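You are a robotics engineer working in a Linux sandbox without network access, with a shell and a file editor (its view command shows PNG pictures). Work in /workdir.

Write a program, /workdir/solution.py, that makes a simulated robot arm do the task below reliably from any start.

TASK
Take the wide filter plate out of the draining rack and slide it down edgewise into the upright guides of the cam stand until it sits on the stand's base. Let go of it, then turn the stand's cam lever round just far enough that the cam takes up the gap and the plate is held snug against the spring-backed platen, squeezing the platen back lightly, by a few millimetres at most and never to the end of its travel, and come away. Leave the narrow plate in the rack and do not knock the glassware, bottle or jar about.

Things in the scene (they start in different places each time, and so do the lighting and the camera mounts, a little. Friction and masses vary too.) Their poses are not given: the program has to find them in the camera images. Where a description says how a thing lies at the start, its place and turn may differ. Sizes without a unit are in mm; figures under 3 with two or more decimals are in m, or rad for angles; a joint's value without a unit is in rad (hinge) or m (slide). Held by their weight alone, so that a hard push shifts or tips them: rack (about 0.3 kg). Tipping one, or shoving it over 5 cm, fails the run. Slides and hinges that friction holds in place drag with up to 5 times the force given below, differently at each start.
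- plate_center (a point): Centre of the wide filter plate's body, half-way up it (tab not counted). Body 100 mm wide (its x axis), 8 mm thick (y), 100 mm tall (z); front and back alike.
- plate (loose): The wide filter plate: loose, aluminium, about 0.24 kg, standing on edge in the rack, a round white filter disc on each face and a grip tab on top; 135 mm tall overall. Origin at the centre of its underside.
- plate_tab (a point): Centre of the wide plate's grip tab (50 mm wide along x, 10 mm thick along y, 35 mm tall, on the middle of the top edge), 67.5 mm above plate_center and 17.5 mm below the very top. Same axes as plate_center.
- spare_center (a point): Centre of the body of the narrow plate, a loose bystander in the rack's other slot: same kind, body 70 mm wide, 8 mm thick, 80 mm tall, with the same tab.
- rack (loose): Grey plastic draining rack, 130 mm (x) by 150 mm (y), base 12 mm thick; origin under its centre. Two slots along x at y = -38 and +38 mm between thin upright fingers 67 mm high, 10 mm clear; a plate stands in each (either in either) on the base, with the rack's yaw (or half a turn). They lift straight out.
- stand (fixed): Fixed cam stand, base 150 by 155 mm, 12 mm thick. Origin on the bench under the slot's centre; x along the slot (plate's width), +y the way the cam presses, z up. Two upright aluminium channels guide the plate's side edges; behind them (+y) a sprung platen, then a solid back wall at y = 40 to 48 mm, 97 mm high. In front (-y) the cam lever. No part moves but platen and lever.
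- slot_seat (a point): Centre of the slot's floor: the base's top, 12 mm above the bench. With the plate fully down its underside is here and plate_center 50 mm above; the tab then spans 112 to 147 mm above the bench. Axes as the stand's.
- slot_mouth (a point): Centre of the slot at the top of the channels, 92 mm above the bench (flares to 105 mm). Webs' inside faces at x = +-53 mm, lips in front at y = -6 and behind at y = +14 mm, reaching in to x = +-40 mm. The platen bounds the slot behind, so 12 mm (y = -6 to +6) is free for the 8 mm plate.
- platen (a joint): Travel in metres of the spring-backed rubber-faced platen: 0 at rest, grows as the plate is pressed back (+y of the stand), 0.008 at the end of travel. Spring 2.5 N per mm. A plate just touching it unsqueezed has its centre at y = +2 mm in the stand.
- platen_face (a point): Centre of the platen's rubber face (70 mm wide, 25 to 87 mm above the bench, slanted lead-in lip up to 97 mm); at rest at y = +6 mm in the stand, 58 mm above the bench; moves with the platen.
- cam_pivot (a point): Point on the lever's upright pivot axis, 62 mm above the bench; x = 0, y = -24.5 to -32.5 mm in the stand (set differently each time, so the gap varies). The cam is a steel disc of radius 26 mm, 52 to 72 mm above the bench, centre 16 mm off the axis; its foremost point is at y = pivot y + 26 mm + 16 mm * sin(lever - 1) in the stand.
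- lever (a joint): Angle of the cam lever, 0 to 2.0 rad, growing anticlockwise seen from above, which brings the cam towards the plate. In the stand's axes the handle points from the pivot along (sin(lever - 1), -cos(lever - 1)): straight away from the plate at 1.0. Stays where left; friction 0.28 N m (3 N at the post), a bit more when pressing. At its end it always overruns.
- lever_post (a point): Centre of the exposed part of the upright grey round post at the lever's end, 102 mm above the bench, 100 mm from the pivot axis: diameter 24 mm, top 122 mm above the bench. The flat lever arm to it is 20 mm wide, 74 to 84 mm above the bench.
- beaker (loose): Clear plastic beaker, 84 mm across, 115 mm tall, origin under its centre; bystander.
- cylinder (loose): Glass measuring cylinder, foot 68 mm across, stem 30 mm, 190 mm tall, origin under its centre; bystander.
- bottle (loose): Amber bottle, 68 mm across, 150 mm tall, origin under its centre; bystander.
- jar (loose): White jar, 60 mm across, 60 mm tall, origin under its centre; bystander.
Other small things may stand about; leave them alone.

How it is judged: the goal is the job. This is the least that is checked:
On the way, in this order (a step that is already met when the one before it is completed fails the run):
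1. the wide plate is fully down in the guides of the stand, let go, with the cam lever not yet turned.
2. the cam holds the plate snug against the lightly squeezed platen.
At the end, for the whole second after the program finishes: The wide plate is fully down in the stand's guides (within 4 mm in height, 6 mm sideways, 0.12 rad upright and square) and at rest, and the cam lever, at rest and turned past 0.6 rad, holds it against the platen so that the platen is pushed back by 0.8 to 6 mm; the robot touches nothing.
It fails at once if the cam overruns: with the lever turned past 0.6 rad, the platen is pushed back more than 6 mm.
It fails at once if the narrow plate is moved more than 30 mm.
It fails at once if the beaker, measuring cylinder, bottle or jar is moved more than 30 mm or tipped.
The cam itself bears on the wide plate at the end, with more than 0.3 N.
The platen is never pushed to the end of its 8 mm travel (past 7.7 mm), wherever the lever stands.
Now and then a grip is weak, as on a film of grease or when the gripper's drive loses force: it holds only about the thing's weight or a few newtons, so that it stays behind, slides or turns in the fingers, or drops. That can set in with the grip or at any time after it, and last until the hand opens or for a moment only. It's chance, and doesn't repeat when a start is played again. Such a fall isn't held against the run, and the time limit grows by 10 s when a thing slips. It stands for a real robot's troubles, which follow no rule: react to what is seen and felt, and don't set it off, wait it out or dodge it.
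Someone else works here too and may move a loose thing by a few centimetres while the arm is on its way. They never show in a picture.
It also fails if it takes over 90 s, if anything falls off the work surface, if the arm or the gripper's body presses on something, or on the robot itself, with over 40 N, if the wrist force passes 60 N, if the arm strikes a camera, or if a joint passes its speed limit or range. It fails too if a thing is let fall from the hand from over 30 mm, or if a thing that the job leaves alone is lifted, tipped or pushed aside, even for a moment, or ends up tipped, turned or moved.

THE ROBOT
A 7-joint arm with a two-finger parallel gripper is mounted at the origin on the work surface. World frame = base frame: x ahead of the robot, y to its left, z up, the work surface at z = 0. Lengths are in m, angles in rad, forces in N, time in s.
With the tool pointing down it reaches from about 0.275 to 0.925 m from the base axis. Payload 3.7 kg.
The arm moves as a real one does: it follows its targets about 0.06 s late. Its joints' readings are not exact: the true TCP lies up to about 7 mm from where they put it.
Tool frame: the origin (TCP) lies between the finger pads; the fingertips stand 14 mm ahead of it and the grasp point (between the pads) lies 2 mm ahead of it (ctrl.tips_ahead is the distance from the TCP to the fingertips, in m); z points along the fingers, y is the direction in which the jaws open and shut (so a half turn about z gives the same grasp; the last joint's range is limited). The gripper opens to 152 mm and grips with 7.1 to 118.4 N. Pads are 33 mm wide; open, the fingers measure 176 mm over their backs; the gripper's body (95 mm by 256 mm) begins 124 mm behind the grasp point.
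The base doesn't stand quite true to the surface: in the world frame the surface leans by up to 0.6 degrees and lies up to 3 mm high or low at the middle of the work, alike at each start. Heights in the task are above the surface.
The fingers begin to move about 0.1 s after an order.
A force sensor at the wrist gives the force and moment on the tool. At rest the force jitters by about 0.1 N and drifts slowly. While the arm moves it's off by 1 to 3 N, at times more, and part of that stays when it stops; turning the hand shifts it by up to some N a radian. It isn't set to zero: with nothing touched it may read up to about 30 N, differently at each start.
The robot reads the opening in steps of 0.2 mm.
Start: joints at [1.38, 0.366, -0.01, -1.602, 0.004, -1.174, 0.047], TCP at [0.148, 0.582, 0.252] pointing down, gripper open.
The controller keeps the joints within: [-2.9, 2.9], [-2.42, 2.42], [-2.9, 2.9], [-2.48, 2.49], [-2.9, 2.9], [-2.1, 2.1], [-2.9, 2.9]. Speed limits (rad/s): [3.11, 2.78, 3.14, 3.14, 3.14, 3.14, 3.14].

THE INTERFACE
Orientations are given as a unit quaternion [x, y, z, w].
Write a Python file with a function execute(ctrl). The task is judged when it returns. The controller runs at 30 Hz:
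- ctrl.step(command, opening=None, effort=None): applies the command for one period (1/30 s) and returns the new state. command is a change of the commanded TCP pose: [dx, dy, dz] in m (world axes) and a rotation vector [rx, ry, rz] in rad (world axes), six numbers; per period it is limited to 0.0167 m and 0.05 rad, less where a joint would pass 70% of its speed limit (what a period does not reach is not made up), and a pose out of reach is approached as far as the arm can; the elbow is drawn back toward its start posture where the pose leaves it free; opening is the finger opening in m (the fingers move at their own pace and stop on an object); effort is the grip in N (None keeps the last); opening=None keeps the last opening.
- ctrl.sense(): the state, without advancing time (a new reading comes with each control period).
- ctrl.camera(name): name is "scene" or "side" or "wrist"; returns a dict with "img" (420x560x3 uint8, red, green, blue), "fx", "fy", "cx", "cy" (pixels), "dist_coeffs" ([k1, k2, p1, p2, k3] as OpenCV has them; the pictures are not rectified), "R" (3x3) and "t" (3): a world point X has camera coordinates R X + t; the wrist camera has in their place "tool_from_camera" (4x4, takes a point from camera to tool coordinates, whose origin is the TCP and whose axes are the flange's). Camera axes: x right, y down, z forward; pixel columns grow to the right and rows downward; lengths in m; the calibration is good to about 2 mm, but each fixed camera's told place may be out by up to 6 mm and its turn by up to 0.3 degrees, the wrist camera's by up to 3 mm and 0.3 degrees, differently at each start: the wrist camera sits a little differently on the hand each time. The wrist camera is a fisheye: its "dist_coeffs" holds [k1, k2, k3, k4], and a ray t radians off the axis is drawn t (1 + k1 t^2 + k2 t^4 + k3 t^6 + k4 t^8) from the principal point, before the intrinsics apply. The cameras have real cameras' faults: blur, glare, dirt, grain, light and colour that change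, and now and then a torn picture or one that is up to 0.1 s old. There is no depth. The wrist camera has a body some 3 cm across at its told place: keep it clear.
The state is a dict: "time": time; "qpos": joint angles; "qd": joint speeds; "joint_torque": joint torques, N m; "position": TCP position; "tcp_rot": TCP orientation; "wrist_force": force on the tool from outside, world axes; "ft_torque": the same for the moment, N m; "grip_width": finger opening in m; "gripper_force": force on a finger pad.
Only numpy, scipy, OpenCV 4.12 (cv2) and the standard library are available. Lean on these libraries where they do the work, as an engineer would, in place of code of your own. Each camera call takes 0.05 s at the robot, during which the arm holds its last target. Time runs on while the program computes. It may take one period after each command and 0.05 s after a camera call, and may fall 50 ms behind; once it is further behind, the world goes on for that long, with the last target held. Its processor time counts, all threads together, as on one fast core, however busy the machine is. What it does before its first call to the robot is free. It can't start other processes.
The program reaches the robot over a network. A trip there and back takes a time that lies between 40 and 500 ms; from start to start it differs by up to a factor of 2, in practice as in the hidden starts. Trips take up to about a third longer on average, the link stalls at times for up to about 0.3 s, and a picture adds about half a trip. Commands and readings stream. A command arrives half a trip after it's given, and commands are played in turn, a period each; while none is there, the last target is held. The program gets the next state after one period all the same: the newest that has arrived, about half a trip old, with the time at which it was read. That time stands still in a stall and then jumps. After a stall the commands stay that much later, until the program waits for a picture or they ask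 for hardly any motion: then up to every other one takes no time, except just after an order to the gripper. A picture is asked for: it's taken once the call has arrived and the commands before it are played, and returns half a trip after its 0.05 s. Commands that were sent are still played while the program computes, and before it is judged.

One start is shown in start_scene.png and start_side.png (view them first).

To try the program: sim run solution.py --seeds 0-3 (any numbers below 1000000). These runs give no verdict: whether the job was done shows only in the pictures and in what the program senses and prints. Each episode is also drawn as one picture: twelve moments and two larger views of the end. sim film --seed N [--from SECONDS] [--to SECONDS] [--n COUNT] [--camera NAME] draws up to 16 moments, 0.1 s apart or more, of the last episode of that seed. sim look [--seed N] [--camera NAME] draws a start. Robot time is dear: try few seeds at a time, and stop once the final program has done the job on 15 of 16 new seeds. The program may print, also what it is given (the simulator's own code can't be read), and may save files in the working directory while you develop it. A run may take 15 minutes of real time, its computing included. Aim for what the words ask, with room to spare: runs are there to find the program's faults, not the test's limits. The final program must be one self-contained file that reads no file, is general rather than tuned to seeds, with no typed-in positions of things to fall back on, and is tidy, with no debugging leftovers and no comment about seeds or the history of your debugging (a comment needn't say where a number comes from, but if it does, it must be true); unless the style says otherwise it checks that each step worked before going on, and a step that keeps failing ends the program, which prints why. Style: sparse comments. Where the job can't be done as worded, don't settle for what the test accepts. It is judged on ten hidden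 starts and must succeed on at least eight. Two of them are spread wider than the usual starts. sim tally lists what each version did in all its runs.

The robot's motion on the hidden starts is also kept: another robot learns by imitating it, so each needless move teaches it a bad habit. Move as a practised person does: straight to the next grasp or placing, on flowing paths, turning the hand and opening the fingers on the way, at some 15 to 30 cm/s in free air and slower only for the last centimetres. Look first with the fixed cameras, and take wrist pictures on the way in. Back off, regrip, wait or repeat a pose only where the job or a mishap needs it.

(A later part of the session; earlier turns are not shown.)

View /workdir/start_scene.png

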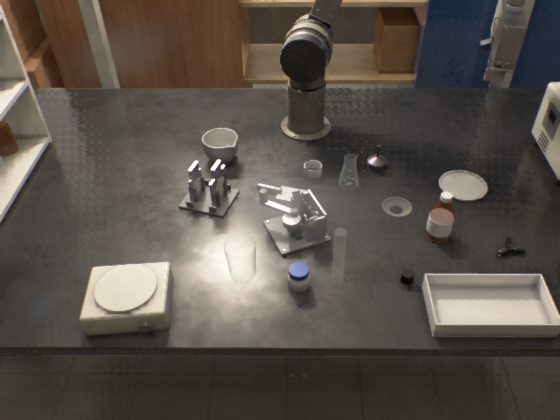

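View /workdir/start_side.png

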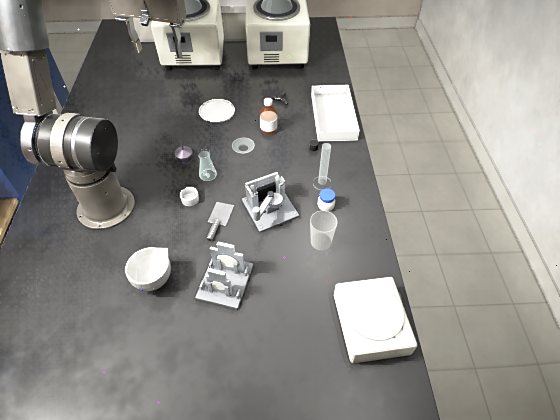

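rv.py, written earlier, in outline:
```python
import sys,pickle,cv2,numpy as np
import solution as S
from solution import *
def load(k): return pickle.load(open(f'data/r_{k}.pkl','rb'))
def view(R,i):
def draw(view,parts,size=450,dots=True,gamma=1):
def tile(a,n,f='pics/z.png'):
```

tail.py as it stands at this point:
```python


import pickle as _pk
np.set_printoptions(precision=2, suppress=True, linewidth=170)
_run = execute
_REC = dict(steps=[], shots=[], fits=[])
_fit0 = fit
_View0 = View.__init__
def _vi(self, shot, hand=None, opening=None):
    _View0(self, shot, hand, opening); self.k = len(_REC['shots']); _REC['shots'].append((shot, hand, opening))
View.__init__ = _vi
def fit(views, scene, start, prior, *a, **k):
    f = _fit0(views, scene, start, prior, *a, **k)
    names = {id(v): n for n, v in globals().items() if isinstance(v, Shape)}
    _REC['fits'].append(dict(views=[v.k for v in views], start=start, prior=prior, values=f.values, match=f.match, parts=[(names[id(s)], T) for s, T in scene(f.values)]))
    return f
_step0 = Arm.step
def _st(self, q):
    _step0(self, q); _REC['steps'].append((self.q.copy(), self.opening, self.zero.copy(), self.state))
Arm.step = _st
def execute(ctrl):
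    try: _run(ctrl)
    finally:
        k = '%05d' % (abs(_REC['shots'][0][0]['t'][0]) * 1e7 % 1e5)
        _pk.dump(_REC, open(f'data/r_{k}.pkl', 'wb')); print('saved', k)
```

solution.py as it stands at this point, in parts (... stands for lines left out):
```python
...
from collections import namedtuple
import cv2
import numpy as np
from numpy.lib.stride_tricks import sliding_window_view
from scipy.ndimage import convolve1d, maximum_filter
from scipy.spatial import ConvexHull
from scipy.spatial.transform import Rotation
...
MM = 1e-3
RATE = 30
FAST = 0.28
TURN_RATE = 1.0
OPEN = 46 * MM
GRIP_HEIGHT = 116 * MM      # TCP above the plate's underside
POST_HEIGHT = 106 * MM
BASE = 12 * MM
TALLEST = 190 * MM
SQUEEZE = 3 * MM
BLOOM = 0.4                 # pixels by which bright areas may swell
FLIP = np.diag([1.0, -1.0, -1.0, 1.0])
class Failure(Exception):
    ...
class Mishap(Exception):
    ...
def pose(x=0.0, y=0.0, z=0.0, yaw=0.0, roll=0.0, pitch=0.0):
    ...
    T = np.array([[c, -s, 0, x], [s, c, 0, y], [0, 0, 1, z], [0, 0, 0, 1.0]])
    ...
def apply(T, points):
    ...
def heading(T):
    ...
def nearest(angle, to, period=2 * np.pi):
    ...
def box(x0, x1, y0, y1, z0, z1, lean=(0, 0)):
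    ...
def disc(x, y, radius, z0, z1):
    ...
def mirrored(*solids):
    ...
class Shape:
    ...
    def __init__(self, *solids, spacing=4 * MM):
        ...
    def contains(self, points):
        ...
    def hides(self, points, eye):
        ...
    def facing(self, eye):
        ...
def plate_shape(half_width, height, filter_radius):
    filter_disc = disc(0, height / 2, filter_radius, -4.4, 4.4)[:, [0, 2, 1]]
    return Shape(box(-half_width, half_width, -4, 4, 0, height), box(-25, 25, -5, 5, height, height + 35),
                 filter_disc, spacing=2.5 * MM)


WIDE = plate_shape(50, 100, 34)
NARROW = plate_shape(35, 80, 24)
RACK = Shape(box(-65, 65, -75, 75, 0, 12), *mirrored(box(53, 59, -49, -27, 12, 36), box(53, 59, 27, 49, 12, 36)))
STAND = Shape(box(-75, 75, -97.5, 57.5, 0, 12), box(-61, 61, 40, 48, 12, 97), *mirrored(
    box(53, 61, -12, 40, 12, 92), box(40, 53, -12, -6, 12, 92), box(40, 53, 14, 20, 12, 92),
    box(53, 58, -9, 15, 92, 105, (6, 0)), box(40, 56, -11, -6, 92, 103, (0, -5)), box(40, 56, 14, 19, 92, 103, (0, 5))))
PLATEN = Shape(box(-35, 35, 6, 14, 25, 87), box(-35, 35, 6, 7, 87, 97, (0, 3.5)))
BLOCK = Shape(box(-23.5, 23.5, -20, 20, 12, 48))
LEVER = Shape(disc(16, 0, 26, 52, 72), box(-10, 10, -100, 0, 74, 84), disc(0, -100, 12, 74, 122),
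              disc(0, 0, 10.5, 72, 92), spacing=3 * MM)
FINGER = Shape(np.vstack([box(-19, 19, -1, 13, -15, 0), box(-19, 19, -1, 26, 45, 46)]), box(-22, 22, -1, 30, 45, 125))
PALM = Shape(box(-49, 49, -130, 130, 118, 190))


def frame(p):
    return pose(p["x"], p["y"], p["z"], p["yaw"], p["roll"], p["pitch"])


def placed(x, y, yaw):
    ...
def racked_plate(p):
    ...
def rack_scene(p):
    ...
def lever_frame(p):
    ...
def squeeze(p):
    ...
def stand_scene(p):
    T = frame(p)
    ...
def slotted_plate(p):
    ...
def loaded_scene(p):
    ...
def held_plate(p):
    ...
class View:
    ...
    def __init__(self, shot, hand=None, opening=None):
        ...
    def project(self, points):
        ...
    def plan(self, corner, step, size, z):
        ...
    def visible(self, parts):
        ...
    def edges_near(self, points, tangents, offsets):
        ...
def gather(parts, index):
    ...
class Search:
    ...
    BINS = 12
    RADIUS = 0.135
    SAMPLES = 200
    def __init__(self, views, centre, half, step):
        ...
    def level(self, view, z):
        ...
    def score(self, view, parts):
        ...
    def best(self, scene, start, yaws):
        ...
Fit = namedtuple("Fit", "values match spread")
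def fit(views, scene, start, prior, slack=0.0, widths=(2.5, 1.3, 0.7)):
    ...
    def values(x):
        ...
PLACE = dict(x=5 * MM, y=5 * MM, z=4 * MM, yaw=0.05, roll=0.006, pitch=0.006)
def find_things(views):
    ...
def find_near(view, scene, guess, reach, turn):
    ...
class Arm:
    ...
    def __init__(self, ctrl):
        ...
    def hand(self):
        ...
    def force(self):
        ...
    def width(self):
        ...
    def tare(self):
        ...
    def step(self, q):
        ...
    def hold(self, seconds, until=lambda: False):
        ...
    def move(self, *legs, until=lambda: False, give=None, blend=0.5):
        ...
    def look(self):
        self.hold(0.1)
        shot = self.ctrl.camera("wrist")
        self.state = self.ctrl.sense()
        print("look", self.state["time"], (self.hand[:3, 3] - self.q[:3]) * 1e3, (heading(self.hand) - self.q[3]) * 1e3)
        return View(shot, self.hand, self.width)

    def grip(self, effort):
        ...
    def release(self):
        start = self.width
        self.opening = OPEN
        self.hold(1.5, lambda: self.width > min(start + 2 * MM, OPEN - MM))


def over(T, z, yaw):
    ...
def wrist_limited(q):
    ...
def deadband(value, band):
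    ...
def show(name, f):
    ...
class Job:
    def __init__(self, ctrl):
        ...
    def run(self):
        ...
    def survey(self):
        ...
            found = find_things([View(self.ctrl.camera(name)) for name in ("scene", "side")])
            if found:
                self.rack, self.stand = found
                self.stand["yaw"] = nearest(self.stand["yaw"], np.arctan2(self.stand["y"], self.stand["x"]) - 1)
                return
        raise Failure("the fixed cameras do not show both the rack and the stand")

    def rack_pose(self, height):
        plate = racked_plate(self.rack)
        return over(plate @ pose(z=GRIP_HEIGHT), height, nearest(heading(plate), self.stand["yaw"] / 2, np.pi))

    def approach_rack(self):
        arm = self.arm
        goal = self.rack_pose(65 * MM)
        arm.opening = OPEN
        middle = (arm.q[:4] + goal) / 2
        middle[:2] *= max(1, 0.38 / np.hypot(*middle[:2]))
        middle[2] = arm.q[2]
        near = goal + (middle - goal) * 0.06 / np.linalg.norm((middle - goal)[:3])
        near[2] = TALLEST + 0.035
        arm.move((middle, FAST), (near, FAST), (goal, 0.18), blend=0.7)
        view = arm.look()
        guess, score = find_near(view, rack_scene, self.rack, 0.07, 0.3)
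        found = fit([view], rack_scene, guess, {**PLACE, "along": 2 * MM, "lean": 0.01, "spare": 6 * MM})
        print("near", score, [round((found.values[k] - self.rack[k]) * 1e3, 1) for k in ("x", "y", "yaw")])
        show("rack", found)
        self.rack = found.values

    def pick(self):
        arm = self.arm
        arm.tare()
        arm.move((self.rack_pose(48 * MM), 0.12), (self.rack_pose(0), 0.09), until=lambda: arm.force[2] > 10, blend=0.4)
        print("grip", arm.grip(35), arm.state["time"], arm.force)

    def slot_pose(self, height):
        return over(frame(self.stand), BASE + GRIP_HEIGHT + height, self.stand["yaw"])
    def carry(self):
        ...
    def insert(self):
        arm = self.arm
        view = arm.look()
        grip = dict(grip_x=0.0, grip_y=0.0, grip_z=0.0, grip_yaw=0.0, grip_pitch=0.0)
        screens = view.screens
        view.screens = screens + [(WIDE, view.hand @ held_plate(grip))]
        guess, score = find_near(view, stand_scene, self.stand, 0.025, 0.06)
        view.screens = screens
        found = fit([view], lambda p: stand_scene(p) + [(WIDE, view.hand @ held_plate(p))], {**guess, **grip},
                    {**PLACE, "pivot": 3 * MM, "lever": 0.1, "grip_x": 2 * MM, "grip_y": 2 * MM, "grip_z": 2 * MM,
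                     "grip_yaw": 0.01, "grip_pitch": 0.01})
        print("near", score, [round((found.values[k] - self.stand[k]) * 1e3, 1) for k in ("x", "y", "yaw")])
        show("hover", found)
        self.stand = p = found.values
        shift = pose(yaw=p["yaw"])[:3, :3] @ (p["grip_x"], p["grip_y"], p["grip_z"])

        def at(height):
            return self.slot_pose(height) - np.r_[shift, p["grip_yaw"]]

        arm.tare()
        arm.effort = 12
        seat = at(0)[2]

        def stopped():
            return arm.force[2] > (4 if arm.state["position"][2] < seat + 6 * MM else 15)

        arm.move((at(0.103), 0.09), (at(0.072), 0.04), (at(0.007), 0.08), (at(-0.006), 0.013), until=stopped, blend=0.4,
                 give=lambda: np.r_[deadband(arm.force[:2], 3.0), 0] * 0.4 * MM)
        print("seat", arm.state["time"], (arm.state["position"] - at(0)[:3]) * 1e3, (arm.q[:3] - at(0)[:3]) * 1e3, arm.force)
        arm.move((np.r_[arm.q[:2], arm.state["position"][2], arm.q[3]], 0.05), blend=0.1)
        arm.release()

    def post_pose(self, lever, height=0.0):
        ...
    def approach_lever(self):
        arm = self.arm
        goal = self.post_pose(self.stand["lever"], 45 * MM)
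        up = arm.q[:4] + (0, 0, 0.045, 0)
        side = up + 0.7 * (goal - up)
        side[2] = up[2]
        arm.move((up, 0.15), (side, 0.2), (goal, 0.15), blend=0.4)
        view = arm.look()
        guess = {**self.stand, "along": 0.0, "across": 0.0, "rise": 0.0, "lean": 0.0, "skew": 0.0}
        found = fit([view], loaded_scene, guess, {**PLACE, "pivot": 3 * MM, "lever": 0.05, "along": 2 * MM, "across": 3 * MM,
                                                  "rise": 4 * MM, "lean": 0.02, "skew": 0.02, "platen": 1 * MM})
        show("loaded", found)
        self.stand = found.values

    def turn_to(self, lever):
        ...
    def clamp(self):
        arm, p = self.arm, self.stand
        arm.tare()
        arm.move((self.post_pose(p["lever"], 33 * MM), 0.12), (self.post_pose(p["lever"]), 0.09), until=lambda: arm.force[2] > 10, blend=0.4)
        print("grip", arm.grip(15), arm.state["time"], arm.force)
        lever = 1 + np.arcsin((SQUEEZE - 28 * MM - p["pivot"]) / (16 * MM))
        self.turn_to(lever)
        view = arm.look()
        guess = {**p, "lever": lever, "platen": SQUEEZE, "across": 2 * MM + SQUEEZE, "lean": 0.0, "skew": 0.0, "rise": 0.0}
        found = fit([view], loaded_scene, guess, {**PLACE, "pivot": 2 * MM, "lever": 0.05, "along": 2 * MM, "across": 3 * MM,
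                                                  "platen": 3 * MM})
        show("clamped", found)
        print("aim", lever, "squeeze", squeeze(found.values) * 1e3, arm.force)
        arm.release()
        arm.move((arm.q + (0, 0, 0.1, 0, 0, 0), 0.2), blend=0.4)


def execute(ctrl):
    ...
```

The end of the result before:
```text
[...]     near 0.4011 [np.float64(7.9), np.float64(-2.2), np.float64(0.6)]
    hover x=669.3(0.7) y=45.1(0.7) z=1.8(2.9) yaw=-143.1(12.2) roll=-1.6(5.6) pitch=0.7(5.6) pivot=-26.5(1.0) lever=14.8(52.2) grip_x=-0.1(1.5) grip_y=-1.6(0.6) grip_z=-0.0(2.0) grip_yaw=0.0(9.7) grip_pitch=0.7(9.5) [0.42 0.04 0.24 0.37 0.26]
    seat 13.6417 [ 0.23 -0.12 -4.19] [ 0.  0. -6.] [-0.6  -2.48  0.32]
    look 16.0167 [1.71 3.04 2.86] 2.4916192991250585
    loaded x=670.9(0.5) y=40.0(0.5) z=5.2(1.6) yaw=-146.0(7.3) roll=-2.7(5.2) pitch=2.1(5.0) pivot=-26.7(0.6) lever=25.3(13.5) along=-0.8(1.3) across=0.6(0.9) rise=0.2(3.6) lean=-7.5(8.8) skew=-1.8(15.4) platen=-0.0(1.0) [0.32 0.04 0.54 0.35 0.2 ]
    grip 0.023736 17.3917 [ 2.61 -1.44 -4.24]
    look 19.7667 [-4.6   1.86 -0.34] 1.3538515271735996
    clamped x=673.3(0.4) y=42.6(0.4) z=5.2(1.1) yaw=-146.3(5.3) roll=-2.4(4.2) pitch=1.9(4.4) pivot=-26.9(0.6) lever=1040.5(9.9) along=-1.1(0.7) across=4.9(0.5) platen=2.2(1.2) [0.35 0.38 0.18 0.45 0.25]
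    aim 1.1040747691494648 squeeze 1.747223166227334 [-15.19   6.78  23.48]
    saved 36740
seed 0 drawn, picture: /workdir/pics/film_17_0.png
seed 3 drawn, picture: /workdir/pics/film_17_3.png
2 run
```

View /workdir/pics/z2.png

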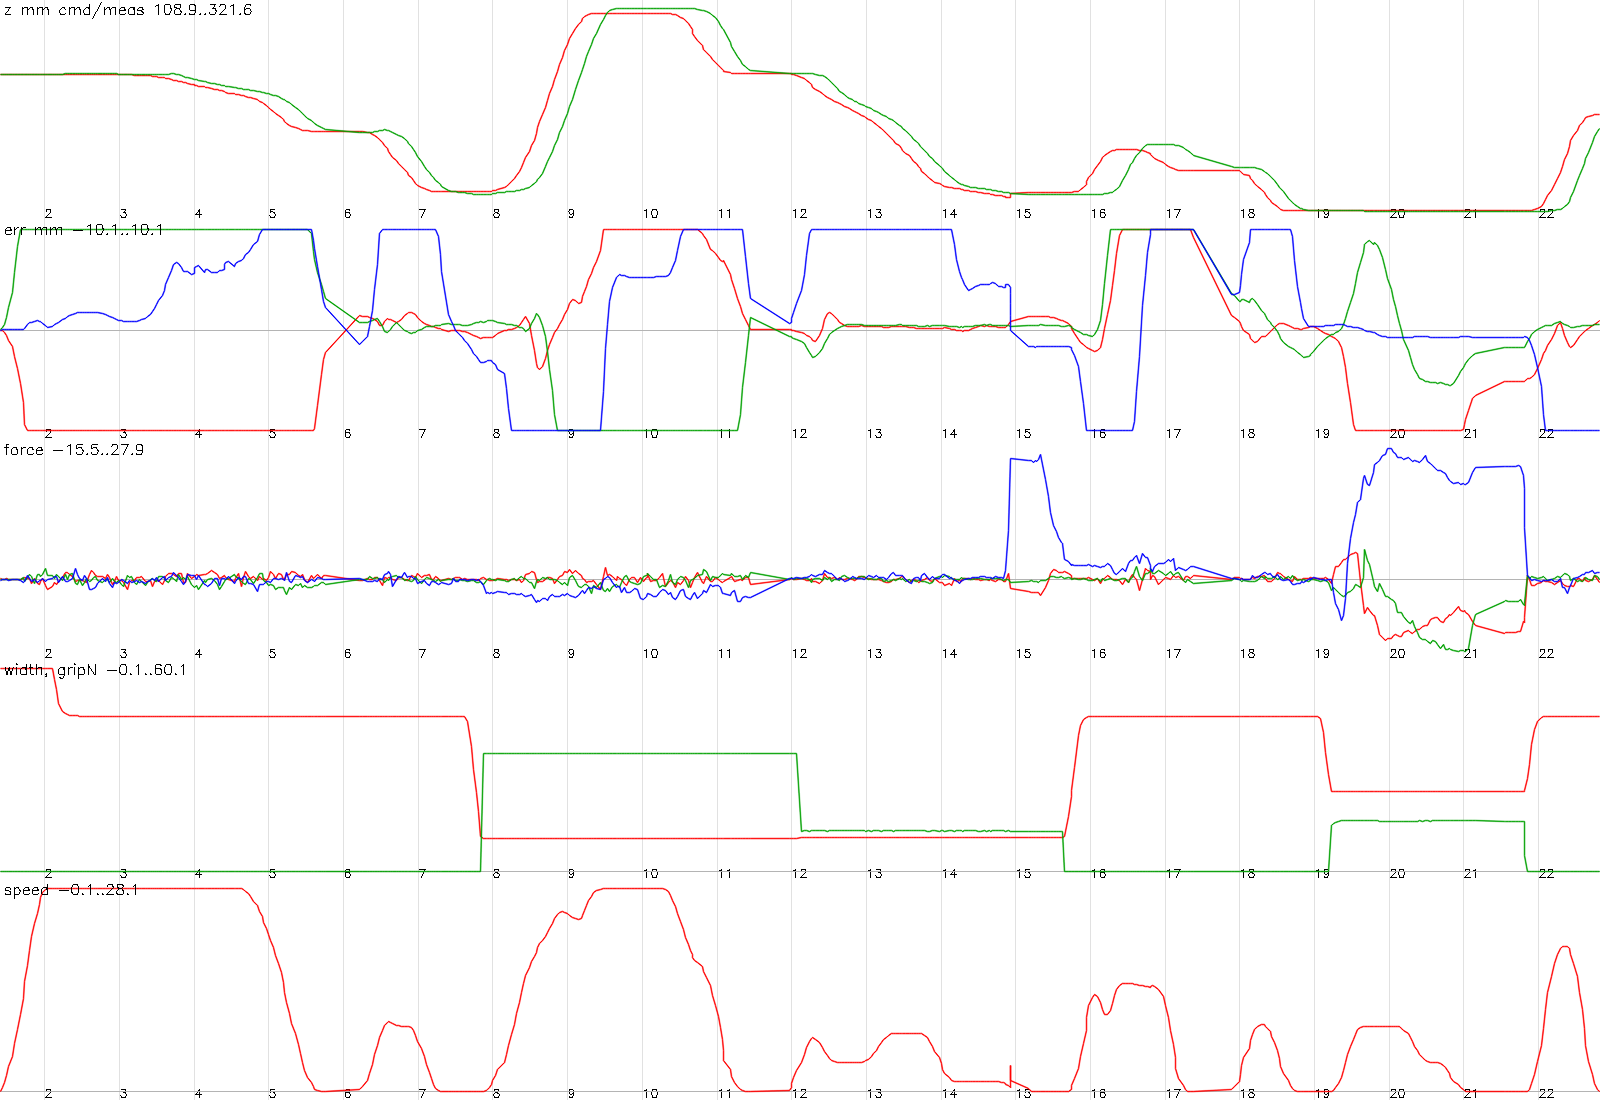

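```bash
cd /workdir; python3 rv.py 36740 94717; python3 -c "
from rv import *
R=load('36740')
for q,o,z,s in R['steps']:
  if 7.1<s['time']<8.3 or 13.4<s['time']<14.4: print(round(s['time'],2),(s['position']-q[:3])*1e3,s['wrist_force']-z,round(s['grip_width']*1e3,1),round(s['gripper_force'],1))"
```

View /workdir/pics/z.png

View /workdir/pics/film_17_0.png

```text
7.13 [-0.2  0.4 -0.6] [-0.3  0.3  0.1] 45.9 0.0
7.17 [-0.3  0.4 -0.9] [-0.   0.4  0.4] 45.9 0.0
7.2 [-0.3  0.4 -1.3] [-0.1  0.2 -0.2] 45.8 0.0
7.23 [-0.5  0.4 -1.6] [ 0.   0.5 -0.3] 42.3 0.0
7.27 [-0.6  0.4 -2. ] [-0.3  0.3 -0.4] 36.8 0.0
7.28 [-0.7  0.4 -2.1] [ 0.1  0.1 -0.3] 33.7 0.0
7.32 [-0.8  0.4 -2.5] [ 0.1  0.1 -0.3] 26.8 0.0
7.37 [-0.9  0.5 -2.9] [ 0.2  0.2 -0.9] 16.0 0.1
7.4 [-0.6  1.1 -2.9] [ 5.9 12.8 -4.9] 9.8 37.5
7.43 [-0.8  0.6 -2.7] [-2.1 -4.6 -3.3] 9.8 35.0
7.47 [-1.   0.5 -2.5] [-0.1  0.8 -3.7] 9.8 35.0
7.5 [-1.   0.6 -2.3] [ 0.  -0.2 -3.3] 9.8 34.9
7.52 [-1.   0.5 -2.4] [-0.2  0.  -3.4] 9.8 35.0
7.54 [-1.   0.5 -2.5] [-0.   0.1 -3.3] 9.8 34.9
7.58 [-0.9  0.5 -2.8] [-0.2 -0.2 -3.6] 9.8 35.0
7.63 [-0.6  0.3 -3.2] [-0.5 -0.7 -3.4] 9.8 35.0
7.67 [-0.3  0.2 -4.2] [-0.6 -0.5 -3.8] 9.8 35.0
7.69 [-0.2  0.2 -5.7] [-0.5 -0.5 -3.5] 9.8 35.0
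7.7 [-0.1  0.2 -7.8] [-0.5 -0.6 -3.7] 9.8 35.0
7.73 [ -0.1   0.2 -10.1] [-0.8 -0.4 -3.7] 9.8 35.0
7.79 [  0.3   0.1 -12.5] [-0.7 -0.3 -3.9] 9.8 35.0
7.83 [  0.7   0.  -15.5] [-0.3 -0.4 -4. ] 9.8 35.0
7.86 [  1.   -0.1 -18.9] [-0.5 -0.7 -3.5] 9.8 35.0
7.88 [  1.2  -0.2 -23. ] [-0.2 -0.3 -3.8] 9.8 35.0
7.91 [  1.3  -0.2 -27. ] [ 0.7  0.3 -3.6] 9.8 35.0
7.95 [  0.3   0.2 -30.8] [ 0.5  0.1 -3.8] 9.8 35.0
7.98 [ -1.2   0.6 -34.9] [-0.2 -0.3 -4. ] 9.8 35.0
8.03 [ -3.5   1.1 -38.3] [-1.6  0.5 -6.2] 9.8 34.9
8.06 [ -4.4   1.3 -41.4] [-0.7  0.5 -5.4] 9.8 34.9
8.09 [ -4.6   1.2 -43.9] [-0.7  0.5 -4.3] 9.8 34.9
8.12 [ -4.4   0.9 -45.9] [-1.2  0.3 -4.2] 9.8 34.9
8.16 [ -4.    0.5 -47.5] [-0.9 -0.1 -4.1] 9.8 34.9
8.18 [ -4.   -0.1 -51.7] [-0.6  0.8 -3.8] 9.8 34.9
8.21 [ -4.   -1.  -53.1] [-1.1  0.9 -3.3] 9.8 34.9
8.27 [ -4.4  -2.  -49.9] [ 0.5  0.1 -4. ] 9.8 34.9
13.43 [ 0.2 -0.2  3.7] [-0.9 -1.8  0.9] 10.0 12.0
13.47 [ 0.2 -0.2  3.5] [-0.8 -1.9  0.8] 10.0 12.0
13.48 [ 0.2 -0.2  3.5] [-0.9 -1.8  0.6] 10.0 12.0
13.52 [ 0.2 -0.2  3.2] [-0.8 -1.7  0.8] 10.0 12.0
13.54 [ 0.2 -0.2  2.9] [-0.7 -1.9  0.6] 10.0 12.0
13.57 [ 0.3 -0.1  2.6] [-0.5 -2.3  0.4] 10.0 12.0
13.61 [ 0.2 -0.1  2.2] [-0.4 -2.2  0.5] 10.0 12.0
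13.64 [ 0.2 -0.1  1.8] [-0.6 -2.5  0.3] 10.0 12.0
13.67 [ 0.2 -0.1  1.4] [-0.4 -2.3  1.8] 10.0 12.0
13.7 [ 0.4 -0.2  0.8] [-0.1 -2.6  6.8] 10.0 12.0
13.77 [ 0.6 -0.1  0.3] [-0.5 -2.5  7.9] 10.0 12.0
13.79 [ 0.6 -0.1 -0.2] [-0.6 -3.5  8.7] 10.0 12.0
13.82 [ 0.7  0.1 -0.4] [-0.5 -3.3  9.8] 10.0 12.0
13.85 [ 0.7  0.1 -0.5] [-0.5 -3.5 10. ] 10.0 12.0
13.88 [ 0.6  0.1 -0.5] [-0.5 -3.8  9.9] 10.0 12.0
13.93 [ 0.6  0.1 -0.5] [-0.5 -3.6 10.2] 10.0 12.0
13.96 [ 0.7  0.1 -0.5] [-0.8 -3.6 10.3] 10.0 12.0
13.98 [ 0.6  0.2 -0.5] [-0.6 -3.5 10.2] 10.0 12.0
14.02 [ 0.6  0.1 -0.5] [-0.6 -3.6 10.2] 10.0 12.0
14.07 [ 0.7  0.2 -0.4] [-0.6 -3.4 10.1] 10.0 12.0
14.09 [ 0.7  0.2 -0.4] [-0.6 -3.6 10. ] 10.0 12.0
14.12 [ 0.7  0.1 -0.4] [-0.6 -3.5 10. ] 10.0 12.0
14.16 [ 0.6  0.3 -0.5] [-0.1 -0.2  3.3] 11.5 0.8
14.19 [ 0.6  0.6 -0.5] [-0.2  0.2  3.8] 16.2 0.0
14.22 [ 0.5  0.8 -0.7] [-0.5  0.4  2.9] 22.4 0.0
14.27 [ 0.5  0.8 -0.9] [-0.3 -0.2  3.7] 30.8 0.0
14.3 [ 0.5  0.9 -1.6] [-0.2  0.1  3.1] 37.8 0.0
14.33 [ 0.5  0.8 -2.6] [-0.1  0.1  3.4] 42.0 0.0
14.37 [ 0.5  0.8 -4.2] [-0.4 -0.   3.3] 44.0 0.0
```

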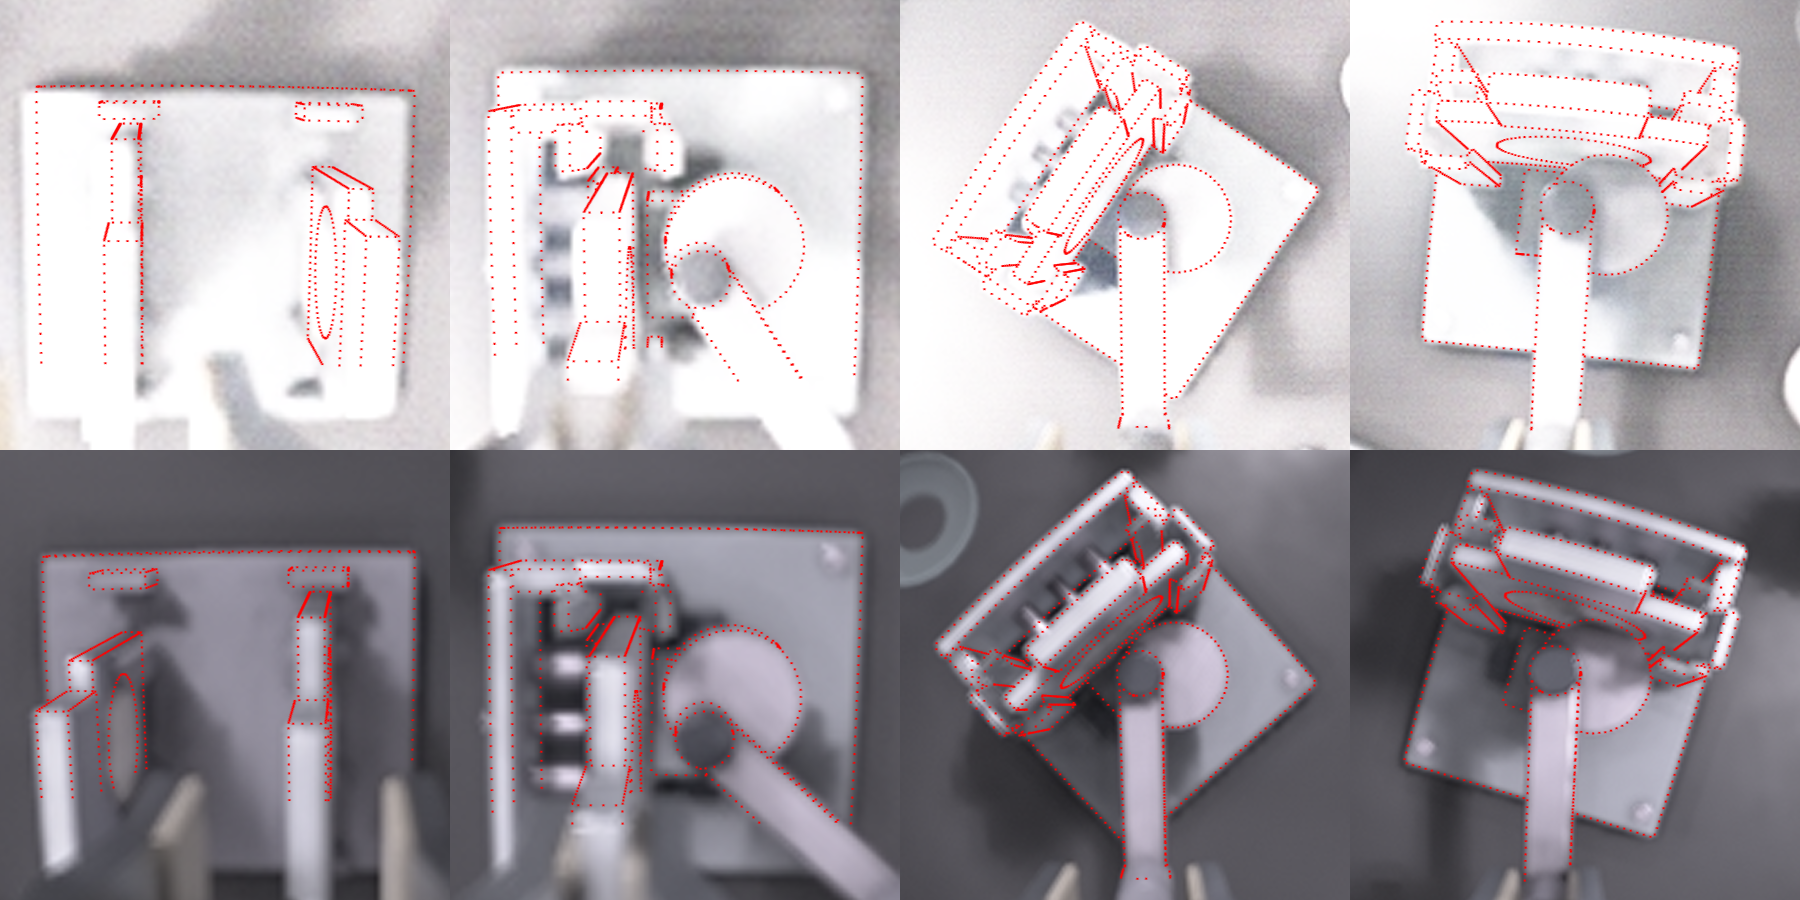

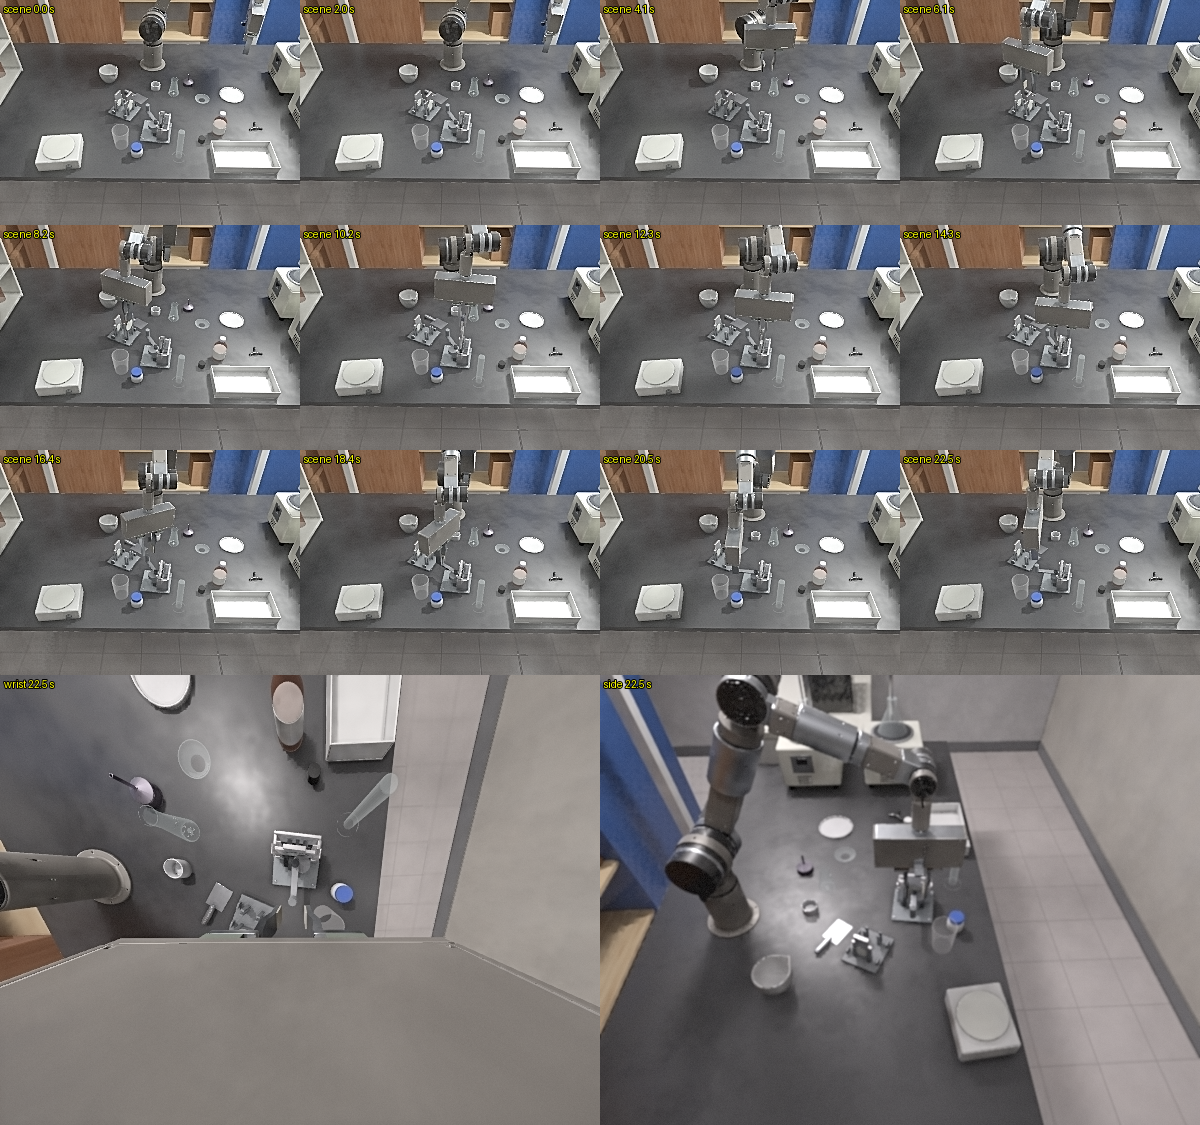

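```bash
cd /workdir; python3 - <<'E'
s=open('solution.py').read()
s=s.replace("PALM = Shape(box(-49, 49, -130, 130, 118, 190))","PALM = Shape(box(-32, 32, -130, 130, 122, 190))")
s=s.replace("box(-22, 22, -1, 30, 45, 125))","box(-19, 19, -1, 30, 45, 125))")
s=s.replace("self.hold(0.1)\n        shot","self.hold(0.17)\n        shot")
s=s.replace('''        start = self.width
        self.opening = OPEN
        self.hold(1.5, lambda: self.width > min(start + 2 * MM, OPEN - MM))''','''        self.opening = OPEN
        self.hold(0.13)''')
s=s.replace('''    def rack_pose(self, height):
        plate = racked_plate(self.rack)
        return over(plate @ pose(z=GRIP_HEIGHT), height, nearest(heading(plate), self.stand["yaw"] / 2, np.pi))
''','''    def rack_pose(self, height, back=0.0):
        plate = racked_plate(self.rack)
        yaw = nearest(heading(plate), self.stand["yaw"] / 2, np.pi)
        return over(pose(*apply(plate, (0, 0, GRIP_HEIGHT)), yaw) @ pose(-back), height, yaw)
''').replace("goal = self.rack_pose(65 * MM)","goal = self.rack_pose(60 * MM, 25 * MM)").replace("* 0.06 / np.linalg","* 0.03 / np.linalg").replace("(goal, 0.18), blend=0.7","(goal, 0.14), blend=0.7")
s=s.replace("(self.rack_pose(48 * MM), 0.12), (self.rack_pose(0), 0.09)","(self.rack_pose(46 * MM, 12 * MM), 0.13), (self.rack_pose(25 * MM), 0.12), (self.rack_pose(2 * MM), 0.08)")
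s=s.replace('''arm.state["time"], arm.force)

    def slot_pose''','''arm.state["time"], arm.force)
        self.seat = arm.state["position"][2]

    def slot_pose''')
s=s.replace("arm.effort = 12","arm.effort = 9")
s=s.replace('''(p["grip_x"], p["grip_y"], p["grip_z"])
''','''(p["grip_x"], p["grip_y"], 0)
        shift[2] = p["z"] + BASE + GRIP_HEIGHT - self.seat
''')
s=s.replace('''        arm.move((at(0.103), 0.09), (at(0.072), 0.04), (at(0.008), 0.08)''','XX')
s=s.replace('''* 0.4 * MM)
''','''* 0.4 * MM) or arm.hold(0.6, stopped)
''').replace("(at(0.007), 0.08), (at(-0.006), 0.013)","(at(0.007), 0.09), (at(-0.006), 0.016)").replace("(at(0.072), 0.04)","(at(0.078), 0.05)")
s=s.replace('''        arm.move((np.r_[arm.q[:2], arm.state''','''        print("seatz", self.seat, arm.state["position"][2], p["z"], self.rack["z"])
        arm.opening = OPEN
        arm.move((np.r_[arm.q[:2], arm.state''').replace('''blend=0.1)
        arm.release()''','''blend=0.1)''')
s=s.replace('''        print("grip", arm.grip(15), arm.state["time"], arm.force)
''','''        arm.opening, arm.effort = 26 * MM, 40
''').replace("self.turn_to(lever)","self.turn_to(lever + 0.05)")
s=s.replace("(goal, 0.15), blend=0.4)","(goal, 0.13), blend=0.55)")
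open('solution.py','w').write(s)
t=open('tail.py').read()
t=t.replace('''    try: _run(ctrl)
''','''    try:
        _run(ctrl)
        _REC['end'] = [ctrl.camera(n) for n in ('scene', 'side')]
''')
open('tail.py','w').write(t)
E
cat solution.py tail.py > dev.py; sim run dev.py --seeds 1,2,4,5,6,7 | sed 's/np.float64//g' | tee log1.txt
```

```text
seed 1: ran (23.44 s, 1.02 s of it while the program computed)
  peaks (forces smoothed over 0.04 s; joint_speed as a share of its limit): {'wrist_N': 16.35, 'joint_speed': 0.37}
  printed:
    fixed 0.31024998 0.4062 [array([0.46, 0.41, 0.39]), array([0.38, 0.19, 0.24])] [0.43 0.39 0.23 0.51]
    look 6.5833 [ 3.16 -0.4  -0.8 ] 1.5596402863651062
    near 0.4896 [(0.5), (-1.7), (-9.8)]
    rack x=609.8(0.6) y=-336.8(0.5) z=3.6(2.0) yaw=47.5(7.3) roll=-0.9(4.5) pitch=-0.2(5.6) along=-0.3(1.2) lean=5.6(5.4) spare=-1.2(1.1) [0.52 0.44 0.37]
    grip 0.009804 8.2167 [-0.59  0.88 11.21]
    look 12.0833 [-0.   -1.25  0.92] -0.43606734094020494
    near 0.5416 [(0.7), (1.5), (-2.7)]
    hover x=653.6(0.6) y=90.9(0.6) z=3.7(2.4) yaw=413.2(9.3) roll=-0.9(5.4) pitch=-1.1(5.2) pivot=-29.5(0.9) lever=78.9(15.2) grip_x=0.3(1.4) grip_y=-1.1(0.6) grip_z=-0.1(2.0) grip_yaw=0.6(9.6) grip_pitch=-1.1(9.3) [0.59 0.05 0.19 0.51 0.24]
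    seat 14.5167 [0.68 0.31 1.98] [ 0.    0.   -3.52] [-1.17 -2.41 18.78]
    seatz 0.13040679780652195 0.13238293076998633 0.0037451621662372646 0.0035576774593745193
    look 16.8833 [1.69 0.89 4.41] 0.7327233521570164
    loaded x=654.9(0.4) y=87.4(0.4) z=4.4(1.2) yaw=408.0(5.7) roll=-1.6(4.7) pitch=-3.5(4.9) pivot=-29.4(0.6) lever=76.4(11.0) along=-0.9(0.8) across=0.8(0.8) rise=1.5(3.1) lean=4.8(6.9) skew=-2.7(10.0) platen=-0.1(0.9) [0.5  0.1  0.1  0.44 0.45]
    look 20.3083 [-5.54 -1.22 -3.28] 0.0829189130979735
    clamped x=655.9(0.4) y=89.2(0.3) z=6.0(0.9) yaw=408.4(4.1) roll=0.8(3.7) pitch=-6.2(4.3) pivot=-29.7(0.7) lever=1231.8(8.0) along=-1.4(0.6) across=4.0(0.4) platen=2.3(1.1) [0.48 0.34 0.24 0.47 0.43]
    aim 1.278942869298606 squeeze 1.9499961863958877 [-3.6   0.01 -1.33]
    saved 99337
seed 2: ran (23.05 s, 0.87 s of it while the program computed)
  peaks (forces smoothed over 0.04 s; joint_speed as a share of its limit): {'wrist_N': 18.61, 'joint_speed': 0.38}
  printed:
    fixed 0.3681 0.38635 [array([0.46, 0.42, 0.38]), array([0.46, 0.16, 0.25])] [0.43 0.43 0.22 0.44]
    look 6.2583 [ 3.44 -0.1   0.04] 1.3216347586733068
    near 0.496 [(-3.5), (-10.1), (-12.3)]
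    rack x=551.3(0.6) y=-323.3(0.5) z=2.5(1.9) yaw=2842.8(7.5) roll=-2.9(4.3) pitch=0.4(5.6) along=0.7(1.2) lean=0.8(5.3) spare=0.9(1.2) [0.53 0.47 0.36]
    grip 0.009804 7.95 [ 0.08  0.55 -3.24]
    look 11.325 [-0.12  0.28  0.46] 0.7369225284044462
    near 0.5151 [(-2.4), (-9.0), (-12.6)]
    hover x=510.2(0.6) y=11.2(0.6) z=0.2(2.6) yaw=-105.6(9.4) roll=0.2(5.3) pitch=-1.3(5.4) pivot=-27.7(0.9) lever=157.8(17.0) grip_x=-0.1(1.0) grip_y=-0.8(0.5) grip_z=0.0(2.0) grip_yaw=-0.1(9.6) grip_pitch=0.5(9.7) [0.55 0.5  0.24 0.38 0.3 ]
    seat 13.8667 [0.54 0.36 1.11] [ 0.    0.   -4.51] [1.16 0.32 6.88]
    seatz 0.12927757195360548 0.13038927681170354 0.00018721529002155236 0.0025120174930722498
    look 16.3833 [1.43 0.86 3.33] 0.07836158886098676
    loaded x=512.4(0.5) y=9.5(0.5) z=2.1(1.2) yaw=-107.2(5.7) roll=0.1(4.7) pitch=-1.9(5.1) pivot=-27.4(0.6) lever=137.1(10.9) along=0.8(0.8) across=-1.7(0.7) rise=1.3(3.0) lean=1.3(8.7) skew=-3.1(10.7) platen=0.0(1.0) [0.44 0.04 0.44 0.38 0.4 ]
    look 19.825 [-8.77  0.15 -2.74] -1.4860280138890847
    clamped x=515.7(0.4) y=12.5(0.4) z=2.7(0.8) yaw=-106.3(4.3) roll=3.0(3.9) pitch=-5.4(4.4) pivot=-27.7(0.6) lever=1078.8(8.7) along=-0.0(0.6) across=4.4(0.4) platen=2.7(1.4) [0.46 0.24 0.22 0.43 0.34]
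    aim 1.1515122068322172 squeeze 1.599013205292531 [-10.8   -1.25   2.05]
    saved 93866
seed 4: ran (25.1 s, 1.19 s of it while the program computed)
  peaks (forces smoothed over 0.04 s; joint_speed as a share of its limit): {'wrist_N': 16.95, 'joint_speed': 0.35}
  printed:
    fixed 0.29235 0.302 [array([0.42, 0.39, 0.34]), array([0.41, 0.15, 0.18])] [0.4  0.47 0.36 0.47]
    look 7.25 [ 2.51 -0.38  0.55] 1.2494395862206464
    near 0.4433 [(9.0), (-1.8), (-11.9)]
    rack x=521.0(0.5) y=-373.4(0.6) z=-0.1(2.0) yaw=-431.2(7.6) roll=1.9(4.7) pitch=0.7(5.7) along=0.1(1.3) lean=3.4(5.6) spare=-0.3(1.2) [0.49 0.36 0.3 ]
    grip 0.009804 9.0167 [ 0.23 -0.7  -1.99]
    look 12.9583 [ 0.3  -0.55  1.16] -0.7171119501786088
    near 0.4753 [(10.7), (-2.5), (-17.6)]
    hover x=678.5(0.6) y=18.3(0.6) z=0.1(2.4) yaw=-109.3(10.2) roll=1.6(5.4) pitch=-0.0(5.3) pivot=-30.0(0.9) lever=265.2(16.5) grip_x=0.5(1.0) grip_y=-1.2(0.4) grip_z=-0.2(1.9) grip_yaw=1.5(9.2) grip_pitch=-0.4(9.7) [0.53 0.1  0.53 0.46 0.3 ]
    seat 15.5417 [0.48 0.39 2.12] [ 0.    0.   -4.85] [ 0.93 -0.27  5.8 ]
    seatz 0.12633460050806655 0.12845251418827178 9.76781495964112e-05 -9.824426873352388e-05
    look 18.3083 [ 0.88 -1.73  3.62] -3.6013721205087057
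    loaded x=679.1(0.4) y=16.4(0.5) z=2.1(1.3) yaw=-106.8(6.3) roll=2.5(4.9) pitch=1.2(4.9) pivot=-29.7(0.6) lever=288.3(11.4) along=0.4(0.8) across=-1.5(0.8) rise=1.8(3.1) lean=-3.1(8.3) skew=7.5(12.6) platen=-0.0(1.0) [0.41 0.02 0.25 0.4  0.32]
    look 21.65 [-6.22  0.36 -3.  ] -0.015513212740403404
    clamped x=679.2(0.4) y=21.7(0.4) z=1.7(0.8) yaw=-107.6(4.2) roll=5.3(3.9) pitch=-1.5(4.3) pivot=-30.3(0.6) lever=1256.9(8.0) along=0.1(0.6) across=4.6(0.4) platen=2.7(1.4) [0.5  0.18 0.34 0.45 0.36]
    aim 1.2951356271183223 squeeze 1.7827107785385738 [-7.66 -1.07  2.62]
    saved 33405
seed 5: ran (23.74 s, 1.01 s of it while the program computed)
  peaks (forces smoothed over 0.04 s; joint_speed as a share of its limit): {'wrist_N': 18.67, 'joint_speed': 0.34}
  printed:
    fixed 0.30150002 0.299 [array([0.38, 0.33, 0.32]), array([0.39, 0.14, 0.23])] [0.39 0.55 0.3  0.44]
    look 6.225 [3.25 0.19 0.12] 0.8476849115814367
    near 0.5095 [(8.8), (-2.7), (-13.6)]
    rack x=493.5(0.5) y=-253.8(0.4) z=2.0(1.8) yaw=2692.4(7.1) roll=-5.4(4.5) pitch=0.6(5.5) along=0.7(1.1) lean=-2.7(5.6) spare=1.2(1.1) [0.49 0.39 0.33]
    grip 0.009804 7.9583 [ 0.73  0.91 -2.25]
    look 12.025 [ 0.36 -1.88  0.33] 0.7078328841211984
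    near 0.4465 [(8.7), (-0.7), (-7.6)]
    hover x=497.7(0.6) y=264.6(0.6) z=1.5(2.3) yaw=10.7(9.9) roll=-0.8(5.4) pitch=-0.0(5.4) pivot=-30.6(0.8) lever=85.4(15.7) grip_x=-0.4(0.8) grip_y=-2.6(0.6) grip_z=0.2(1.9) grip_yaw=-0.3(9.6) grip_pitch=-1.6(9.4) [0.56 0.12 0.2  0.46 0.28]
    seat 14.4667 [0.47 0.47 2.84] [ 0.    0.   -3.02] [ 0.41 -1.01  5.92]
    seatz 0.12940461544608248 0.1322432961080946 0.0014747156971208339 0.002017756272446633
    look 17.0 [ 1.86 -1.14  2.79] -4.609702836514407
    loaded x=501.3(0.5) y=265.0(0.4) z=4.3(1.2) yaw=7.7(5.8) roll=-0.7(4.8) pitch=-0.6(4.9) pivot=-29.9(0.6) lever=83.4(10.3) along=-0.1(0.8) across=0.6(0.8) rise=1.8(3.1) lean=-2.0(7.1) skew=-4.4(10.1) platen=-0.1(0.9) [0.47 0.14 0.34 0.45 0.43]
    look 20.5167 [-6.37 -0.37 -2.64] 0.3415996694406953
    clamped x=498.5(0.4) y=269.8(0.4) z=3.9(0.8) yaw=10.0(4.2) roll=1.5(3.7) pitch=-1.9(4.3) pivot=-30.9(0.6) lever=1296.6(8.2) along=0.0(0.6) across=4.6(0.4) platen=2.1(1.1) [0.48 0.48 0.33 0.48 0.44]
    aim 1.3142927136851605 squeeze 1.7423180612669937 [-8.24  1.74  0.26]
    saved 06462
seed 6: ran (22.92 s, 1.13 s of it while the program computed)
  peaks (forces smoothed over 0.04 s; joint_speed as a share of its limit): {'wrist_N': 17.12, 'joint_speed': 0.34}
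  printed:
    fixed 0.3536 0.36605 [array([0.34, 0.33, 0.42]), array([0.33, 0.25, 0.19])] [0.41 0.5  0.39 0.49]
    look 6.0167 [ 2.9   0.08 -0.15] 1.102695513582691
    near 0.324 [(1.7), (-9.9), (4.6)]
    rack x=477.2(0.6) y=-267.5(0.5) z=2.4(2.0) yaw=-2948.6(7.9) roll=-1.4(4.6) pitch=-0.5(5.8) along=-0.2(1.4) lean=-5.0(6.1) spare=0.7(1.4) [0.44 0.36 0.24]
    grip 0.009804 7.6917 [ 1.71  1.16 -1.7 ]
    look 11.2167 [0.67 2.78 1.42] 3.139528594214333
    near 0.4639 [(0.2), (-2.7), (-2.7)]
    hover x=709.3(0.6) y=29.6(0.6) z=1.1(2.6) yaw=69.8(9.5) roll=0.5(5.5) pitch=0.1(5.3) pivot=-28.6(0.9) lever=9.3(18.6) grip_x=-0.1(1.3) grip_y=-2.2(0.4) grip_z=0.0(2.0) grip_yaw=-0.6(9.4) grip_pitch=-0.6(9.5) [0.55 0.   0.27 0.43 0.3 ]
    seat 13.725 [0.41 0.82 2.19] [-0.   -0.14 -4.4 ] [ 0.73 -3.57  4.63]
    seatz 0.1298725519454034 0.1320583159521649 0.0011252624824473194 0.0024240821359376163
    look 16.2667 [ 0.8  -3.66  2.75] -2.3795749022379464
    loaded x=711.6(0.4) y=27.7(0.4) z=5.5(1.3) yaw=66.4(6.0) roll=1.7(4.9) pitch=-0.0(4.9) pivot=-28.2(0.6) lever=28.2(11.7) along=0.0(0.9) across=0.7(0.8) rise=0.9(3.1) lean=12.6(7.3) skew=-2.2(11.1) platen=-0.1(0.9) [0.41 0.09 0.2  0.39 0.35]
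    look 19.7167 [-5.61  1.02 -3.27] 0.8588911624571871
    clamped x=712.1(0.4) y=30.8(0.4) z=5.6(0.8) yaw=67.3(4.5) roll=3.8(4.0) pitch=-2.5(4.4) pivot=-28.7(0.6) lever=1172.7(8.6) along=0.1(0.7) across=5.0(0.4) platen=2.7(1.4) [0.45 0.2  0.32 0.44 0.33]
    aim 1.2018634199776441 squeeze 2.0922068189071403 [-9.02  2.14 -0.16]
    saved 07390
seed 7: ran (24.03 s, 0.92 s of it while the program computed)
  peaks (forces smoothed over 0.04 s; joint_speed as a share of its limit): {'wrist_N': 16.76, 'joint_speed': 0.33}
  printed:
    fixed 0.40469998 0.3467 [array([0.42, 0.43, 0.41]), array([0.41, 0.15, 0.23])] [0.44 0.49 0.17 0.41]
    look 6.3917 [ 3.22 -0.62  0.36] 1.2739586657135038
    near 0.5436 [(9.5), (-6.6), (-9.8)]
    rack x=451.8(0.5) y=-291.5(0.5) z=3.0(1.9) yaw=-275.6(6.4) roll=-0.3(4.4) pitch=-0.4(5.6) along=-0.6(1.3) lean=9.1(4.9) spare=-0.6(1.1) [0.52 0.69 0.4 ]
    grip 0.009804 8.1583 [ 0.14  0.24 -3.54]
    look 12.475 [ 0.76 -0.47  1.05] -0.7053207788268803
    near 0.5456 [(7.8), (-7.0), (-4.0)]
    hover x=690.9(0.6) y=134.6(0.6) z=3.0(2.4) yaw=-22.2(10.1) roll=-0.1(5.4) pitch=-0.6(5.4) pivot=-26.2(0.9) lever=42.9(15.5) grip_x=0.4(0.9) grip_y=-0.4(0.6) grip_z=0.1(1.9) grip_yaw=0.0(9.6) grip_pitch=-1.0(8.8) [0.55 0.3  0.49 0.5  0.26]
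    seat 14.9083 [0.44 0.45 2.93] [ 0.   0.  -3.1] [0.34 0.21 5.32]
    seatz 0.13014963965915174 0.13307608796037138 0.002965168236104755 0.003004465053791221
    look 17.3 [ 1.35 -0.54  3.13] -1.0800133824072633
    loaded x=692.6(0.4) y=132.4(0.4) z=5.3(1.1) yaw=-25.0(5.8) roll=0.8(4.7) pitch=-1.3(4.9) pivot=-25.5(0.6) lever=48.6(9.5) along=0.6(1.0) across=-1.9(0.8) rise=0.8(3.4) lean=-0.2(9.0) skew=-1.7(11.3) platen=0.0(1.0) [0.49 0.1  0.27 0.52 0.33]
    look 20.7 [-6.73  1.5  -3.17] 1.2789909091794893
    clamped x=692.6(0.4) y=136.1(0.4) z=5.2(0.8) yaw=-21.2(4.1) roll=3.6(3.8) pitch=-1.4(4.3) pivot=-25.2(0.6) lever=1002.9(7.7) along=0.3(0.7) across=4.0(0.4) platen=2.6(1.2) [0.5  0.28 0.39 0.47 0.37]
    aim 1.0329536709816758 squeeze 2.8288366751565546 [-8.53  4.75  1.44]
    saved 58790
seed 1 drawn, picture: /workdir/pics/film_23_1.png
seed 2 drawn, picture: /workdir/pics/film_23_2.png
seed 4 drawn, picture: /workdir/pics/film_23_4.png
seed 5 drawn, picture: /workdir/pics/film_23_5.png
seed 6 drawn, picture: /workdir/pics/film_23_6.png
seed 7 drawn, picture: /workdir/pics/film_23_7.png
6 run
```

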